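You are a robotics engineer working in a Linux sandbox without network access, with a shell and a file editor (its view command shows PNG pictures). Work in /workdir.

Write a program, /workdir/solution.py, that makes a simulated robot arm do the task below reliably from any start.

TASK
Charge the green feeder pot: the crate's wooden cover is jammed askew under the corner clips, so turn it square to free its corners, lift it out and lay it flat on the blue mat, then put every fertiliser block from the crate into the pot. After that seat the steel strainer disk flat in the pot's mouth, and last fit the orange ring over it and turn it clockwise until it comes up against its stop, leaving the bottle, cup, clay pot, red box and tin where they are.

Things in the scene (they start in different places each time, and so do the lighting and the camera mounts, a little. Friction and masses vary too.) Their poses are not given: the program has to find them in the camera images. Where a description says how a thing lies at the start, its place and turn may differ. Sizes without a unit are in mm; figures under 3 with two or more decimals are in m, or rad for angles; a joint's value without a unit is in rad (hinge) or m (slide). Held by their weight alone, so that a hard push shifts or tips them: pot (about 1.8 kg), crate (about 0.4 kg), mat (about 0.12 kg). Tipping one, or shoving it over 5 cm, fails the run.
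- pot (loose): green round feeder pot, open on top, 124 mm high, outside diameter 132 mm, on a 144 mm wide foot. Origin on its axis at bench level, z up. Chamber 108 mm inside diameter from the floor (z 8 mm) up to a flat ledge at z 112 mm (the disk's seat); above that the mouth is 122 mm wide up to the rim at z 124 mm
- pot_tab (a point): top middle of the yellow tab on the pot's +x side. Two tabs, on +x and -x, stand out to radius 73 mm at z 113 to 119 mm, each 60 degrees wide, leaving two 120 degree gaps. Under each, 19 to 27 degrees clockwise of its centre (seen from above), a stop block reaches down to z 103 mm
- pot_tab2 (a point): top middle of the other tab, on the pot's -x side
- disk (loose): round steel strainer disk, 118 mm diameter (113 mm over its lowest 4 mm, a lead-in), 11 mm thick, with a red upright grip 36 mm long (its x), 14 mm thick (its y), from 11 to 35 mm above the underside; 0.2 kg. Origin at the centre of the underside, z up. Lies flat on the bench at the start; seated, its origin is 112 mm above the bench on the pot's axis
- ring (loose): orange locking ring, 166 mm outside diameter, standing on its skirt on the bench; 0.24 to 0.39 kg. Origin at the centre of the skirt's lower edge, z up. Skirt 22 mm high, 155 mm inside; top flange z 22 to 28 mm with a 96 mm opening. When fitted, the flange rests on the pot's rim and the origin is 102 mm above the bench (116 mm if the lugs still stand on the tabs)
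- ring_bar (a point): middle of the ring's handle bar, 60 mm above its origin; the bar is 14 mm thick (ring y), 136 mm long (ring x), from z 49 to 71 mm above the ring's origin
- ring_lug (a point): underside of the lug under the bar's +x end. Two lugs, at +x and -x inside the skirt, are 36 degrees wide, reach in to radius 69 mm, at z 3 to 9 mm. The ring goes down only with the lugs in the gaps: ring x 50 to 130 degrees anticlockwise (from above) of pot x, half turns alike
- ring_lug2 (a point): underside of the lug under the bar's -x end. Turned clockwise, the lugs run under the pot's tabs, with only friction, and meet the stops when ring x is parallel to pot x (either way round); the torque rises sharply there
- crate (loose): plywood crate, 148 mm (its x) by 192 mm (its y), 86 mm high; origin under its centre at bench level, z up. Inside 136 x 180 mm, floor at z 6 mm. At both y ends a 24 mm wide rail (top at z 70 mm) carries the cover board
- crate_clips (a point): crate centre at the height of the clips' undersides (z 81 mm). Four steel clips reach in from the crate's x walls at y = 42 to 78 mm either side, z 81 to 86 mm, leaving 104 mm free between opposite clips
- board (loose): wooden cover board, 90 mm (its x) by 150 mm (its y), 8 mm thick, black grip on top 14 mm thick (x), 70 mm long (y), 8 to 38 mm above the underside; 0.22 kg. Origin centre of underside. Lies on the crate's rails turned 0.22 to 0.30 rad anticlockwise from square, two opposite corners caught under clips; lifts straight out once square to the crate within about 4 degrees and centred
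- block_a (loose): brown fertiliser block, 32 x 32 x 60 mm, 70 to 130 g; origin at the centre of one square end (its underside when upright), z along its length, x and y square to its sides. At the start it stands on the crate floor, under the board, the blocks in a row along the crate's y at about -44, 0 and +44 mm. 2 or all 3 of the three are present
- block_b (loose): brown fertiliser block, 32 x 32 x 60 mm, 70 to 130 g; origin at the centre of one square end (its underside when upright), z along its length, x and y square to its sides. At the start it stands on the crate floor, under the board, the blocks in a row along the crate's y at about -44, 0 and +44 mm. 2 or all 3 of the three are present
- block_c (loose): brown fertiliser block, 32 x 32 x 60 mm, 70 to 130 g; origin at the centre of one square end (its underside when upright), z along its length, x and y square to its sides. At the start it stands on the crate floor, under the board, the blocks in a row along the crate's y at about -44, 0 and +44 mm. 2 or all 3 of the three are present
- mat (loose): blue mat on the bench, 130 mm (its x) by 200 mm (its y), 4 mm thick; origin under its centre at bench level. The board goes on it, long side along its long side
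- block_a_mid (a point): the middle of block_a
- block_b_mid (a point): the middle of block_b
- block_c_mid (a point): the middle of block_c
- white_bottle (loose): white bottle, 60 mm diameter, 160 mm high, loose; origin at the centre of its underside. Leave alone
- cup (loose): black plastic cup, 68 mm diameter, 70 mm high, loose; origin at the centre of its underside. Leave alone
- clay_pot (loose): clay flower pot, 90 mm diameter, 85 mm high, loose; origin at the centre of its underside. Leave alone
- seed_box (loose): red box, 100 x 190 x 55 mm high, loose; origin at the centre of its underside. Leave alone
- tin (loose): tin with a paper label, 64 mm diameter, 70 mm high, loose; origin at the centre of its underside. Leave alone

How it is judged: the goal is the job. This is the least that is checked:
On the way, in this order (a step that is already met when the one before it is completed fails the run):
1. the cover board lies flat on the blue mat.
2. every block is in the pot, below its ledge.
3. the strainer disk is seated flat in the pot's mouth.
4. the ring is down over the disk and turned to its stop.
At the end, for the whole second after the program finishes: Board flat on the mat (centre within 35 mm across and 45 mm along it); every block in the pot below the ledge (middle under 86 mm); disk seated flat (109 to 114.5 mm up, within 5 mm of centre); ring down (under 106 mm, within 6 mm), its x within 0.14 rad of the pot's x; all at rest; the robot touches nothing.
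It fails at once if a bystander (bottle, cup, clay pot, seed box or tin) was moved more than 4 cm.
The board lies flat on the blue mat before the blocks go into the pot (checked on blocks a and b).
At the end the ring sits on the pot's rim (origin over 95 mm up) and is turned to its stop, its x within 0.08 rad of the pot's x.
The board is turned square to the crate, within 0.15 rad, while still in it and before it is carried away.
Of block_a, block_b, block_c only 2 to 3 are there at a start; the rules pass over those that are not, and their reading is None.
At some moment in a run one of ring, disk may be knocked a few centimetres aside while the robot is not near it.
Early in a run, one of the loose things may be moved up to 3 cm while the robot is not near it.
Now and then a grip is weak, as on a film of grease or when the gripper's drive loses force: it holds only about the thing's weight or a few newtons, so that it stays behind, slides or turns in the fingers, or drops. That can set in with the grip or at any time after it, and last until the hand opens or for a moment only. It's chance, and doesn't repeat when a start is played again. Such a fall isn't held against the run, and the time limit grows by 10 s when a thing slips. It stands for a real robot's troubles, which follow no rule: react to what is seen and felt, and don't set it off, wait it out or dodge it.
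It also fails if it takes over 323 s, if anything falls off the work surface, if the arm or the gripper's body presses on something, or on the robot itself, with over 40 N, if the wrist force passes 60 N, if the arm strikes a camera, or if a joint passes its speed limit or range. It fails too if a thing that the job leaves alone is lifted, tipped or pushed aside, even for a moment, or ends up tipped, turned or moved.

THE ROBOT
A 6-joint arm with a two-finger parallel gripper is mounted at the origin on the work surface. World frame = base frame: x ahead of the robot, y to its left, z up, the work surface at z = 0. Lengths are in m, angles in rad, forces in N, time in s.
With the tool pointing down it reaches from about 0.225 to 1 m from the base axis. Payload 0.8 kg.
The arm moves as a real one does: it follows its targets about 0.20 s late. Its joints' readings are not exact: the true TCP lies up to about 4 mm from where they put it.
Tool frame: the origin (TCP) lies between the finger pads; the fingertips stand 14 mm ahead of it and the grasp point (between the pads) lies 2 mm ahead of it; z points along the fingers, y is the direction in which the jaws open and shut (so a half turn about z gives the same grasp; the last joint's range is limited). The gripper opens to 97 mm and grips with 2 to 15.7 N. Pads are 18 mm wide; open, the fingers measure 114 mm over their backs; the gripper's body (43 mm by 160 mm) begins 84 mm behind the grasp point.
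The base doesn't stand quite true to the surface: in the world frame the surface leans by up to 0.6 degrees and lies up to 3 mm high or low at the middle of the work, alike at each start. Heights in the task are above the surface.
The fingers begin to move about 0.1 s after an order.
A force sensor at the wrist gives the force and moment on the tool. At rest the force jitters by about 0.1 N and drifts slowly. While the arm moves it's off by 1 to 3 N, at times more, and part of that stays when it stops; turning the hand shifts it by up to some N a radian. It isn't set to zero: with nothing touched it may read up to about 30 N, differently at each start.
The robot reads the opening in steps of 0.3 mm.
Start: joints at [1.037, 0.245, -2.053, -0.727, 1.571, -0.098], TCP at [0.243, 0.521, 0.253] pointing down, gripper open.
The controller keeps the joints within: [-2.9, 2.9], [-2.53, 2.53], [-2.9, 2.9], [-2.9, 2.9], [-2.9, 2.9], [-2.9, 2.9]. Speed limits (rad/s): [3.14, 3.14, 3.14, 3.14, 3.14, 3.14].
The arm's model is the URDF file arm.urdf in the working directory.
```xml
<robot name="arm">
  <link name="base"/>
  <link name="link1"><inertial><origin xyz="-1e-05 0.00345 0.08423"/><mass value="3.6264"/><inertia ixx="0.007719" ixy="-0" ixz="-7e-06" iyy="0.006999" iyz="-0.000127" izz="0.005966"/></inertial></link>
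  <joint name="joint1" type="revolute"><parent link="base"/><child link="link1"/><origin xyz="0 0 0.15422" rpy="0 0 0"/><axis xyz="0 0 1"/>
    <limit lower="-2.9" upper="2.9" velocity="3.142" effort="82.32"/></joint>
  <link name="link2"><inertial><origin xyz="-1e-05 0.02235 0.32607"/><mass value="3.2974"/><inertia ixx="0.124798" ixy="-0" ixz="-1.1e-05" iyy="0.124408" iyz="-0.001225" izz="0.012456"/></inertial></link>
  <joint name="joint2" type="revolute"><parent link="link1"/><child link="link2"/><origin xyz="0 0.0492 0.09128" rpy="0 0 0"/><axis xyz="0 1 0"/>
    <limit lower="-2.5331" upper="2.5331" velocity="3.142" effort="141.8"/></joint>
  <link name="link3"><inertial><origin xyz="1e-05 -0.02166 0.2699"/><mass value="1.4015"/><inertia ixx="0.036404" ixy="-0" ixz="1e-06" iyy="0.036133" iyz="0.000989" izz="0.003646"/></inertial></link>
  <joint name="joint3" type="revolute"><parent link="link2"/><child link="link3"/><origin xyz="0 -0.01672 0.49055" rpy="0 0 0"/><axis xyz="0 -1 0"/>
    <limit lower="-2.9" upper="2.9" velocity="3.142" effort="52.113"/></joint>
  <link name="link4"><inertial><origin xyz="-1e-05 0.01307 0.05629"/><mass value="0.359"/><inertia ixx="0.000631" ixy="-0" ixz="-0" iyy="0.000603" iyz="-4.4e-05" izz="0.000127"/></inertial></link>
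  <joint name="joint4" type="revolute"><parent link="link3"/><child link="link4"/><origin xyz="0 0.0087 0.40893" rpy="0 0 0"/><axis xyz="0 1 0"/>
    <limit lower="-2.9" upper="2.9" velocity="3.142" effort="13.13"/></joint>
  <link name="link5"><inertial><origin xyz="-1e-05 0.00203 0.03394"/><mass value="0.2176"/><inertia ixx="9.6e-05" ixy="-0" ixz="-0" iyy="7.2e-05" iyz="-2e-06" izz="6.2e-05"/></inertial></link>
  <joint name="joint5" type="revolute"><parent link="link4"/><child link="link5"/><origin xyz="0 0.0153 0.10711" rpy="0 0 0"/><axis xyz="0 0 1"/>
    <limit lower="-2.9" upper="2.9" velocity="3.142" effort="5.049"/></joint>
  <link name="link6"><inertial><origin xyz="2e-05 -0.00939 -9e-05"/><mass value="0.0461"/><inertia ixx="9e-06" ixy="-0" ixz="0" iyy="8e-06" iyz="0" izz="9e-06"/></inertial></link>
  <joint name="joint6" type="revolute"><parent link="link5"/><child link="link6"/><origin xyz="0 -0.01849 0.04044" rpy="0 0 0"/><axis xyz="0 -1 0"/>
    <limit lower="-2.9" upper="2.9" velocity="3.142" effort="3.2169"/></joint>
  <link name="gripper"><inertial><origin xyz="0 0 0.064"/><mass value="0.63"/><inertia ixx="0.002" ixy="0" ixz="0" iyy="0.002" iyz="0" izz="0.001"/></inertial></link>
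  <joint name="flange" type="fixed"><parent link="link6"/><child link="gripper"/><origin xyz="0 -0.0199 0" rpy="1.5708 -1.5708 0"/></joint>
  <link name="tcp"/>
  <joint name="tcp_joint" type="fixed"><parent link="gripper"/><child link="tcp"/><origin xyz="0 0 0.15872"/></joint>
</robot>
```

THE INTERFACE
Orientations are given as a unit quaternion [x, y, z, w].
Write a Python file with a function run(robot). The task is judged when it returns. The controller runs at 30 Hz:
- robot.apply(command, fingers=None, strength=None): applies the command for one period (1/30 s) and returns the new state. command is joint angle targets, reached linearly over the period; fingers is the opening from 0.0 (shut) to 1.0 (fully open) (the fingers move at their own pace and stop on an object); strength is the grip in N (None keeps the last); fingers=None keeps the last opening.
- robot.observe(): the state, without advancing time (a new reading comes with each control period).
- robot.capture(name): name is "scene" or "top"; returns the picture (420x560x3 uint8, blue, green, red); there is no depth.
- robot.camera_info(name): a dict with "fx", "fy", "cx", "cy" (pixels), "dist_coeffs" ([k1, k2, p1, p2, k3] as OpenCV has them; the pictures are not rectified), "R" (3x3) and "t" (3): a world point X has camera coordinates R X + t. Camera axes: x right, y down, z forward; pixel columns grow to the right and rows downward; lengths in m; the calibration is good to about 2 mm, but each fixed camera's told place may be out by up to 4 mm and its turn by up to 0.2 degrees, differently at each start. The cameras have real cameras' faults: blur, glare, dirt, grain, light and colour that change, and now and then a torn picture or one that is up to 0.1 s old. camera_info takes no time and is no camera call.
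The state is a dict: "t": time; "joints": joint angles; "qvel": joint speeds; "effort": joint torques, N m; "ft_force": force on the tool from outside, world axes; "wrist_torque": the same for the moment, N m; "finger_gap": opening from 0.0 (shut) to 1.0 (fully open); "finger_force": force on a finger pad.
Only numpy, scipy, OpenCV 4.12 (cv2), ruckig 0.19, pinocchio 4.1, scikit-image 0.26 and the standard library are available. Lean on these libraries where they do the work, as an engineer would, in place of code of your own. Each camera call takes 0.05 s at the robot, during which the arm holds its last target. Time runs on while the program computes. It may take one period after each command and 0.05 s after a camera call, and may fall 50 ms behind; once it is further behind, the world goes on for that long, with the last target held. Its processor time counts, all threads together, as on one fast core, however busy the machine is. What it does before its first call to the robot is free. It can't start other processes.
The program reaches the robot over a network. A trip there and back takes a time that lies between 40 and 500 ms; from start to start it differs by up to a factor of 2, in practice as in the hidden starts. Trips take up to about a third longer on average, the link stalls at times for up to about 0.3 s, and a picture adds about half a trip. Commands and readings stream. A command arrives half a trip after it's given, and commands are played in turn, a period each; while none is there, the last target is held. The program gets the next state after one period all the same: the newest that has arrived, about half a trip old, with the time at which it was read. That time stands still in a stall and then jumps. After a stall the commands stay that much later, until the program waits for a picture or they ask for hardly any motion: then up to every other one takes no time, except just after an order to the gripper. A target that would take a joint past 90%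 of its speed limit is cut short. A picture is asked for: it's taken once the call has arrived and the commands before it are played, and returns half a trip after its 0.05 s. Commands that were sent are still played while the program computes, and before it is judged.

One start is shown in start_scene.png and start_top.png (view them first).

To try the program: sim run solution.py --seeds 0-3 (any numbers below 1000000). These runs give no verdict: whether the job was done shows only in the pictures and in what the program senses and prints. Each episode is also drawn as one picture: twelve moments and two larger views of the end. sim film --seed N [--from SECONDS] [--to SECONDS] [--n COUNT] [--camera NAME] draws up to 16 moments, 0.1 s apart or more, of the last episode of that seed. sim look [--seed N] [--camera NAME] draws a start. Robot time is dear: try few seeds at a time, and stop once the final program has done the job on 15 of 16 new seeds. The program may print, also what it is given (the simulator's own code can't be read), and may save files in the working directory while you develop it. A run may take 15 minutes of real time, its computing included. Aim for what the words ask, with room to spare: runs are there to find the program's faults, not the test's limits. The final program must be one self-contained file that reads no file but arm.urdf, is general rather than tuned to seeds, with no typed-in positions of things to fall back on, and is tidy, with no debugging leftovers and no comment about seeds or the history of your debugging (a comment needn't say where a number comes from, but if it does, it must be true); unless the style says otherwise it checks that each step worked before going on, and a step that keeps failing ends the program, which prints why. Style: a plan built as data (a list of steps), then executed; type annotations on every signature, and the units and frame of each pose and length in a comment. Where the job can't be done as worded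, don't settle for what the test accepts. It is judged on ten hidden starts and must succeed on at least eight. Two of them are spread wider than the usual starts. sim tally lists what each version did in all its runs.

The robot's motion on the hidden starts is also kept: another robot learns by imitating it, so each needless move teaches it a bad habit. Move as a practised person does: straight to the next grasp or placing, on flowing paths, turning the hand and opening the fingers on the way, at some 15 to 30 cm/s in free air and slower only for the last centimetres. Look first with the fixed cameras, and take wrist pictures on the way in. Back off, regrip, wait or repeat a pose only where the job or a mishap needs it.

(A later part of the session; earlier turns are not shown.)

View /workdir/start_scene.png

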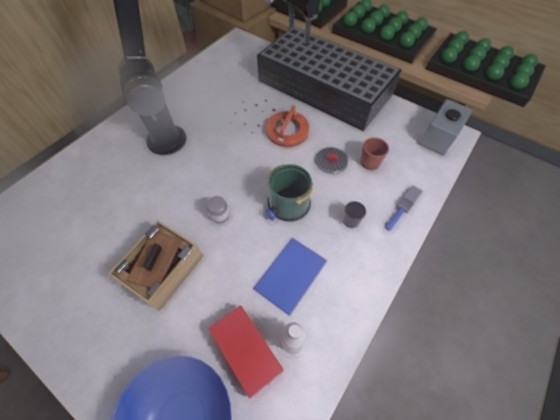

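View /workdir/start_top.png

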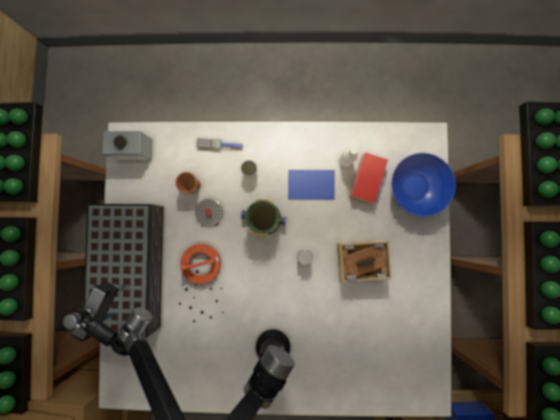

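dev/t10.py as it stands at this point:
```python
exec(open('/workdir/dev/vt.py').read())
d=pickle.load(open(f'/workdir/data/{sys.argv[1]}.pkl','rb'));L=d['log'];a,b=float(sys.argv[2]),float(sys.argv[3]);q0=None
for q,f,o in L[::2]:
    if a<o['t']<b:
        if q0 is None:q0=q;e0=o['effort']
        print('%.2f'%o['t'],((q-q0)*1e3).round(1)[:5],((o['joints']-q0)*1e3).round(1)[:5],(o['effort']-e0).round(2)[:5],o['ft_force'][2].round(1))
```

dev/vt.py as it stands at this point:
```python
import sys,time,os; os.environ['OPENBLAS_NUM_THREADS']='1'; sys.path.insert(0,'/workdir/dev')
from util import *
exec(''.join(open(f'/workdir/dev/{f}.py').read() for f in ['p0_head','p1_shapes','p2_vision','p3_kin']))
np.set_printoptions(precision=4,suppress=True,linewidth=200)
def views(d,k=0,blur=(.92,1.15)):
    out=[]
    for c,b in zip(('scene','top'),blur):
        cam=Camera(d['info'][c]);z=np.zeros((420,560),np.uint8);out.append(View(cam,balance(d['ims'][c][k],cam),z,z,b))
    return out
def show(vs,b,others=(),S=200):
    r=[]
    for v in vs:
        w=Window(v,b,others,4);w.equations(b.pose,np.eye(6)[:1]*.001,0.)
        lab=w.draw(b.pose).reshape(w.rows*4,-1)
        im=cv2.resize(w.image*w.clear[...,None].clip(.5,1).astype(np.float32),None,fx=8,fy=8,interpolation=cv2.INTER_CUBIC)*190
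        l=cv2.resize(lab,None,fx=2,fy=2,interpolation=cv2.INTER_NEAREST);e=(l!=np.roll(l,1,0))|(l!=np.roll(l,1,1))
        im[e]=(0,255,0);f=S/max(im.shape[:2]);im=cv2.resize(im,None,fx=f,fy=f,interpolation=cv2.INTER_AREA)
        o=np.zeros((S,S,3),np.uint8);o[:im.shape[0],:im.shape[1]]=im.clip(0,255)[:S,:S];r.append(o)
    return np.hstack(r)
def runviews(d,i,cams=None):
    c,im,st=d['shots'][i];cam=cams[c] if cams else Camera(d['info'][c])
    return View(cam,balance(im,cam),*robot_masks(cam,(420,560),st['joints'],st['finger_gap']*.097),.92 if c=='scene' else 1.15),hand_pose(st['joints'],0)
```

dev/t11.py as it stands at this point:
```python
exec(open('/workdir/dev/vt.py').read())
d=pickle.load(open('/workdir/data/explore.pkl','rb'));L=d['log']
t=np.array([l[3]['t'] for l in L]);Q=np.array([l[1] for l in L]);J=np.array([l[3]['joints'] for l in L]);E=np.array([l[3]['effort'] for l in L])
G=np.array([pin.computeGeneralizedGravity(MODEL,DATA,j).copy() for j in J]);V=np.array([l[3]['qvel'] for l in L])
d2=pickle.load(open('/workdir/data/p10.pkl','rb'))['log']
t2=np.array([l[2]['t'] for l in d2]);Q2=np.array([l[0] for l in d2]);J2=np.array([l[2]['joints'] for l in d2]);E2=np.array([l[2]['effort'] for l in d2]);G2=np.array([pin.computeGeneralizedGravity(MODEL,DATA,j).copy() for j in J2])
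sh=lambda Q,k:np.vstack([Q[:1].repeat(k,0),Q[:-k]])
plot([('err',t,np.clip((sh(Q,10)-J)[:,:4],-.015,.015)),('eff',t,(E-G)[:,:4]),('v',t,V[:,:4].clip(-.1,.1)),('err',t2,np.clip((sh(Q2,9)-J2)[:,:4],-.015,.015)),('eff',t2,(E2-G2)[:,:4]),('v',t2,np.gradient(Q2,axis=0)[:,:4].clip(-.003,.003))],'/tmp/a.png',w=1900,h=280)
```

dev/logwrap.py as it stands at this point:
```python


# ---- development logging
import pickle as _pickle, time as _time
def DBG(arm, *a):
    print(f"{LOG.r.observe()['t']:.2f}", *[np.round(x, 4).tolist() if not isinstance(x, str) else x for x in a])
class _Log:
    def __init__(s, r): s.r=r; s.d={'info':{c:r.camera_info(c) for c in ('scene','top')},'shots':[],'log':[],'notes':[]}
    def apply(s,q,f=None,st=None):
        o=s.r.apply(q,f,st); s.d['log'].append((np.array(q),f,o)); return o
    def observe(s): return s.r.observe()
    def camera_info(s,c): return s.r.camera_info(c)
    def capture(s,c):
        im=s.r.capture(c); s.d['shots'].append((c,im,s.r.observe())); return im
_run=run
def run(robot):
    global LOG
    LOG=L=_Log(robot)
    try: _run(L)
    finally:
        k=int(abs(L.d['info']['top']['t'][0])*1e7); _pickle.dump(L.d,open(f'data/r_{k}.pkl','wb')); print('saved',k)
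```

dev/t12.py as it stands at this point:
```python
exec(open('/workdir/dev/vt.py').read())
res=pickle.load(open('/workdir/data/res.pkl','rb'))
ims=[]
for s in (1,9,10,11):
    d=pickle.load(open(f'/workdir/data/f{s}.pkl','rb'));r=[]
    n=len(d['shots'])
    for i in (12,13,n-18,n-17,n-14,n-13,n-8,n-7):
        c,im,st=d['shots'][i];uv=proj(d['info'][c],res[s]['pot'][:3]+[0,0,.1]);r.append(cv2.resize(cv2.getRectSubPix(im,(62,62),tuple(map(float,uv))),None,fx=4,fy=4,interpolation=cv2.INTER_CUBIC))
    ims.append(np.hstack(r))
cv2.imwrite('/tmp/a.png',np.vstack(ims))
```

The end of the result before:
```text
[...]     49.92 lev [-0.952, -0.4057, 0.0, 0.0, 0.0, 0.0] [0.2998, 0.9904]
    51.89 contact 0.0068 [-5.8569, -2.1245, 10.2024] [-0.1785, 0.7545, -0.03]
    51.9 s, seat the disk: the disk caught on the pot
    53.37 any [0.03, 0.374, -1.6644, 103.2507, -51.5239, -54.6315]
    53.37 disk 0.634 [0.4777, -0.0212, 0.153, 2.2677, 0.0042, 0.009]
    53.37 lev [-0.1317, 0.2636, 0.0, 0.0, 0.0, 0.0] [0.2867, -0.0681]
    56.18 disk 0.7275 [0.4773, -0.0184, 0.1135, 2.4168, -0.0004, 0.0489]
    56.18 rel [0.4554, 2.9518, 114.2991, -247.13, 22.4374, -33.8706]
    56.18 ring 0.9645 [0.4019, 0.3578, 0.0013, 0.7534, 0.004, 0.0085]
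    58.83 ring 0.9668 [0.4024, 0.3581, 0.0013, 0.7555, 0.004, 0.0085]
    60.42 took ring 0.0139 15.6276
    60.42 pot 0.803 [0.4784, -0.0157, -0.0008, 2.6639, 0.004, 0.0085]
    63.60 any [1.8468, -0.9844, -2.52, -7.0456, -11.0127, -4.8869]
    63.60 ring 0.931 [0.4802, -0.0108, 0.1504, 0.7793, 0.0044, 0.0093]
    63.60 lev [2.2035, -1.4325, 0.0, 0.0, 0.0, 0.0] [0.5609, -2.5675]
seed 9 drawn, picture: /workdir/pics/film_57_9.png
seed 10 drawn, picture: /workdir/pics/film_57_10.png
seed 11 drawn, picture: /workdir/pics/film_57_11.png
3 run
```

```bash
cd /workdir; sed -i 's/np.round(x, 4).tolist()/np.round(np.asarray(x,float), 4).tolist()/' dev/logwrap.py
python - <<'E'
s=open('/workdir/dev/vt.py').read()
s=s.replace("'p3_kin']","'p3_kin','p4_job']").replace("np.set_printoptions","DBG=lambda *a:None\nnp.set_printoptions")
s+='''
def replay(f,upto,skip=()):
    """scene calibrated with all shots before time upto; views = the look that ends at about that time"""
    d=pickle.load(open(f'/workdir/data/{f}.pkl','rb'));cams={c:Camera(d['info'][c]) for c in('top','scene')}
    idx=[i for i,s in enumerate(d['shots']) if s[2]['t']<=upto+.05];vs=[]
    for i in idx:
        v,h=runviews(d,i,cams);vs.append(v)
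        if 2<=i<idx[-2] and np.abs(d['shots'][i][2]['qvel']).max()<.025: Scene.sight_hand(v,Body('hand',h))
    return vs,h
'''
open('/workdir/dev/vt.py','w').write(s)
E
cat > dev/t14.py <<'E'
exec(open('/workdir/dev/vt.py').read())
rows=[]
for f,t,pot in [('f1',43.28,(.4912,.0721,-.0006,.4433)),('f9',36.81,(.611,.0729,-.0016,.253)),('f10',36.12,(.5465,.0155,-.0013,2.795)),('f11',49.92,(.4781,-.0155,-.0008,2.6638))]:
    vs,h=replay(f,t);P=Body('pot',above_bench(pose(*pot)));e=compose(h,pose(z=-.029));vs=vs[-2:]
    one=[fit([v],Body('disk',e),(.01,.01,0,0,0,0),[P]) for v in vs]
    print(f,[relative(e,o)[:2]*1e3 for o in one])
    rows.append(np.hstack([show([v],Body('disk',o),[P],480) for v,o in zip(vs,one)]))
cv2.imwrite('/tmp/a.png',np.vstack([np.hstack(rows[:2]),np.hstack(rows[2:])]))
E
python dev/t14.py
```

View /tmp/a.png

```text
f1 [array([-3.0982,  0.2889]), array([-2.0746, -0.108 ])]
f9 [array([ 2.362 , -1.4624]), array([0.121 , 0.0178])]
f10 [array([-4.8826,  1.4741]), array([-2.5154, -2.9524])]
f11 [array([-1.0963,  1.5895]), array([1.4005, 0.4202])]
```

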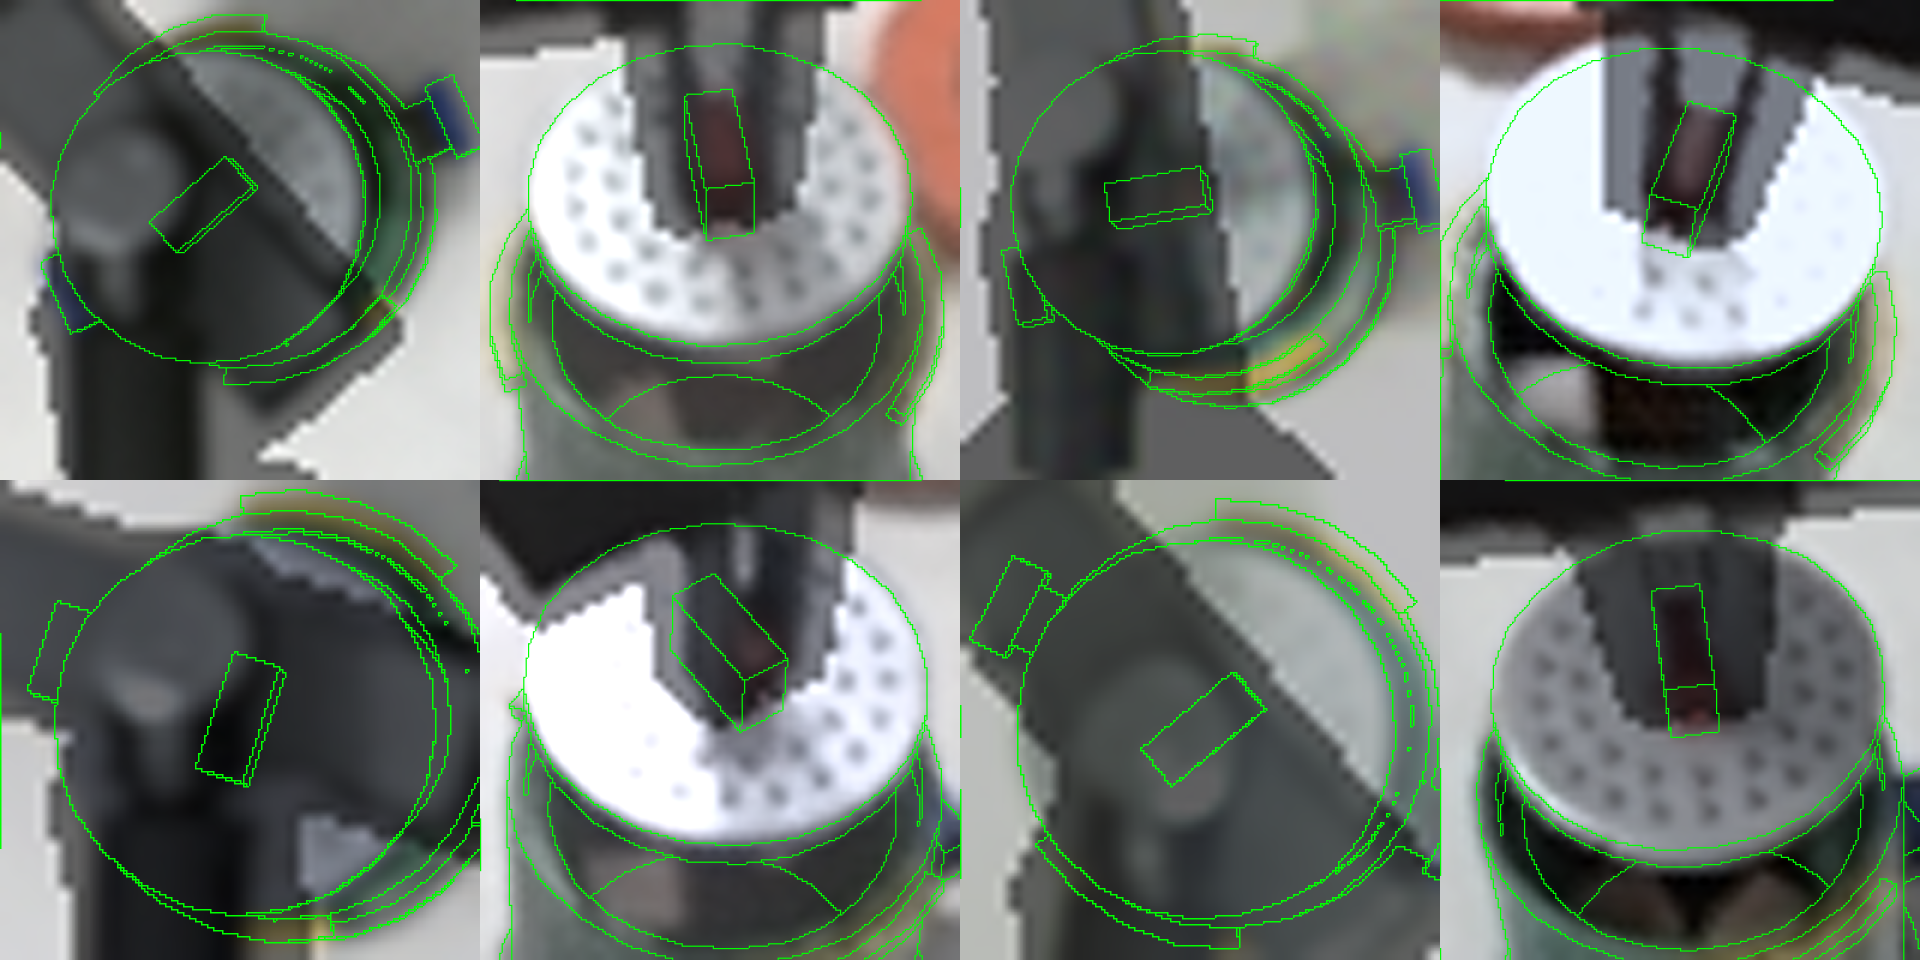

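```bash
cd /workdir; cat > dev/t15.py <<'E'
exec(open('/workdir/dev/vt.py').read())
import glob,re
res=pickle.load(open('/workdir/data/res.pkl','rb'))
obs=[];infos={}
for f in sorted(glob.glob('/workdir/data/[bfp][0-9]*.pkl')):
    s=int(re.findall(r'(\d+)\.pkl',f)[0]);d=pickle.load(open(f,'rb'));infos[s]=d['info']
    for i,(c,im,st) in enumerate(d['shots']):
        if st['t']<1.5 or np.abs(st['qvel']).max()>.025: continue
        v,h=runviews(d,i);b=Body('hand',h);w=Window(v,b,(),4)
        if w.in_sight(h)<.45: continue
        p=fit([v],b,(.02,.02,0,0,0,0),rough=True);a=w.equations(p,np.eye(6)[:2]*.0015,0.)[0]
        m=np.array([0,0,.125]);obs.append((s,c,'hand',st['joints'],v.camera.project(placed(m,p)),np.linalg.eigvalsh(a)[0]))
for s in infos:
    vs=views(load(s))
    class A: robot=type('R',(),{'camera_info':staticmethod(lambda c:infos[s][c])})
    sc=Scene(A);sc.views=vs
    for n in('pot','mat','crate','ring','disk'): sc.find(n)
    sc.refit("board", compose(sc["crate"], pose(z=RAILS, yaw=0.26)), LEVEL)
    for n,b in sc.things.items():
        for c,v in zip(('scene','top'),vs):
            p=fit([v],b,(.02,.02,0,0,0,0),sc.others(n));m=np.array([0,0,b.shape.key_height])
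            obs.append((s,c,n,placed(m,b.pose),v.camera.project(placed(m,p)),9))
pickle.dump((obs,infos),open('/workdir/data/obs.pkl','wb'));print(len(obs))
E
cat > dev/t16.py <<'E'
exec(open('/workdir/dev/vt.py').read())
from scipy.optimize import least_squares
obs,infos=pickle.load(open('/workdir/data/obs.pkl','rb'))
seeds=sorted(infos);names=['pot','mat','crate','ring','disk','board']
def solve(jc,js,hz=.01,verbose=False):
    idx={};sig=[]
    def P(k,s):
        if k not in idx: idx[k]=len(sig);sig.append(s)
        return idx[k]
    rows=[];y=[];w=[]
    for s,c,n,q,uv,cert in obs:
        cam=Camera(infos[s][c]);r={}
        pt=placed(np.array([0,0,.125]),hand_pose(q,0)) if n=='hand' else q
        u0=cam.project(pt);Jp=np.array([(cam.project(pt+e*1e-4)-u0)/1e-4 for e in np.eye(3)]).T
        for k in range(6):
            m=pin.exp6(np.eye(6)[k]*1e-4)*cam.told;c2=Camera(infos[s][c]);c2.turn,c2.shift=m.rotation,m.translation
            r[P((s,c,k),.002 if k<3 else .0016)]=(c2.project(pt)-u0)/1e-4
        if n=='hand':
            r[P('hz',hz)]=Jp[:,2]
            for k in range(5):
                dp=(placed(np.array([0,0,.125]),hand_pose(q+np.eye(6)[k]*1e-4,0))-pt)/1e-4
                r[P(('j',k),jc)]=Jp@dp;r[P((s,'j',k),js)]=Jp@dp
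        else:
            r[P((s,n,0),1)]=Jp[:,0];r[P((s,n,1),1)]=Jp[:,1];r[P(('z',n),.003)]=Jp[:,2]
        rows.append(r);y.append(uv-u0);w.append(1/.2)
    A=np.zeros((len(rows),2,len(sig)))
    for i,r in enumerate(rows):
        for k,v in r.items():A[i,:,k]=v*sig[k]
    A=A.reshape(-1,len(sig));y=np.ravel(y);w0=np.repeat(w,2);w=w0.copy()
    for _ in range(8):
        H=A.T*w**2@A+np.eye(len(sig));x=np.linalg.solve(H,A.T*w**2@y);e=y-A@x;w=w0/np.sqrt(1+(e/.4)**2)
    sd=np.sqrt(np.diag(np.linalg.inv(H)))
    print(jc,js,'evid',round(np.log1p((e/.4)**2).sum()*4+x@x+np.linalg.slogdet(H)[1],1),{k:'%.1f±%.1f'%(x[i]*sig[i]*1e3,sd[i]*sig[i]*1e3) for k,i in idx.items() if k=='hz' or k[0] in('j','z')})
    e=e.reshape(-1,2)
    if verbose:
      for c in('top','scene'):
        for n in['hand']+names:
            m=[i for i,o in enumerate(obs) if o[1]==c and o[2]==n];print(c,n,len(m),e[m].mean(0).round(2),e[m].std(0).round(2))
        for lo,hi in((0,1),(1,3),(3,6),(6,12),(12,1e3)):
            m=[i for i,o in enumerate(obs) if o[1]==c and o[2]=='hand' and lo<o[5]<=hi]
            if m:print('   cert',lo,hi,len(m),np.sqrt((e[m]**2).mean()).round(2))
solve(1e-6,1e-6);solve(.004,1e-6,verbose=True);solve(1e-6,.002);solve(.004,.001);
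E
python dev/t15.py; python dev/t16.py
```

```text
285
1e-06 1e-06 evid 2922.0 {'hz': '2.8±0.5', ('j', 0): '0.0±0.0', ('j', 1): '-0.0±0.0', ('j', 2): '0.0±0.0', ('j', 3): '-0.0±0.0', ('j', 4): '0.0±0.0', ('z', 'pot'): '1.6±0.7', ('z', 'mat'): '0.2±0.9', ('z', 'crate'): '0.6±0.8', ('z', 'ring'): '-1.0±0.9', ('z', 'disk'): '-1.5±0.9', ('z', 'board'): '1.2±0.8'}
0.004 1e-06 evid 2915.1 {'hz': '-0.3±1.0', ('j', 0): '0.5±0.6', ('j', 1): '-3.6±1.0', ('j', 2): '0.5±0.8', ('j', 3): '-1.9±3.6', ('j', 4): '1.1±3.4', ('z', 'pot'): '1.0±0.8', ('z', 'mat'): '-0.4±0.9', ('z', 'crate'): '-0.1±0.8', ('z', 'ring'): '-1.6±0.9', ('z', 'disk'): '-2.1±1.0', ('z', 'board'): '0.5±0.8'}
top hand 47 [ 0.08 -0.02] [0.71 0.71]
top pot 11 [0.04 0.04] [0.06 0.09]
top mat 11 [0.1  0.01] [0.31 0.12]
top crate 11 [-0.08 -0.07] [0.11 0.15]
top ring 11 [-0.03 -0.04] [0.14 0.07]
top disk 11 [0.07 0.07] [0.31 0.2 ]
top board 11 [0.   0.02] [0.3 0.1]
   cert 0 1 1 3.55
   cert 1 3 2 1.45
   cert 3 6 5 0.85
   cert 6 12 9 0.38
   cert 12 1000.0 30 0.27
scene hand 106 [-0.   -0.01] [0.24 0.31]
scene pot 11 [ 0.04 -0.01] [0.05 0.08]
scene mat 11 [ 0.02 -0.  ] [0.1  0.06]
scene crate 11 [-0.05  0.01] [0.08 0.04]
scene ring 11 [-0.04  0.02] [0.06 0.15]
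scene disk 11 [0.04 0.03] [0.18 0.19]
scene board 11 [ 0.02 -0.01] [0.05 0.12]
   cert 3 6 1 0.8
   cert 12 1000.0 105 0.27
1e-06 0.002 evid 2924.9 {'hz': '1.8±0.7', ('j', 0): '0.0±0.0', ('j', 1): '-0.0±0.0', ('j', 2): '0.0±0.0', ('j', 3): '-0.0±0.0', ('j', 4): '0.0±0.0', ('z', 'pot'): '1.2±0.8', ('z', 'mat'): '-0.3±0.9', ('z', 'crate'): '0.1±0.8', ('z', 'ring'): '-1.3±0.9', ('z', 'disk'): '-1.7±0.9', ('z', 'board'): '0.7±0.8'}
0.004 0.001 evid 2916.4 {'hz': '-0.2±1.0', ('j', 0): '0.4±0.7', ('j', 1): '-3.6±1.0', ('j', 2): '0.5±0.8', ('j', 3): '-1.6±3.6', ('j', 4): '1.2±3.4', ('z', 'pot'): '1.0±0.8', ('z', 'mat'): '-0.5±0.9', ('z', 'crate'): '-0.2±0.8', ('z', 'ring'): '-1.6±1.0', ('z', 'disk'): '-2.1±1.0', ('z', 'board'): '0.4±0.9'}
```

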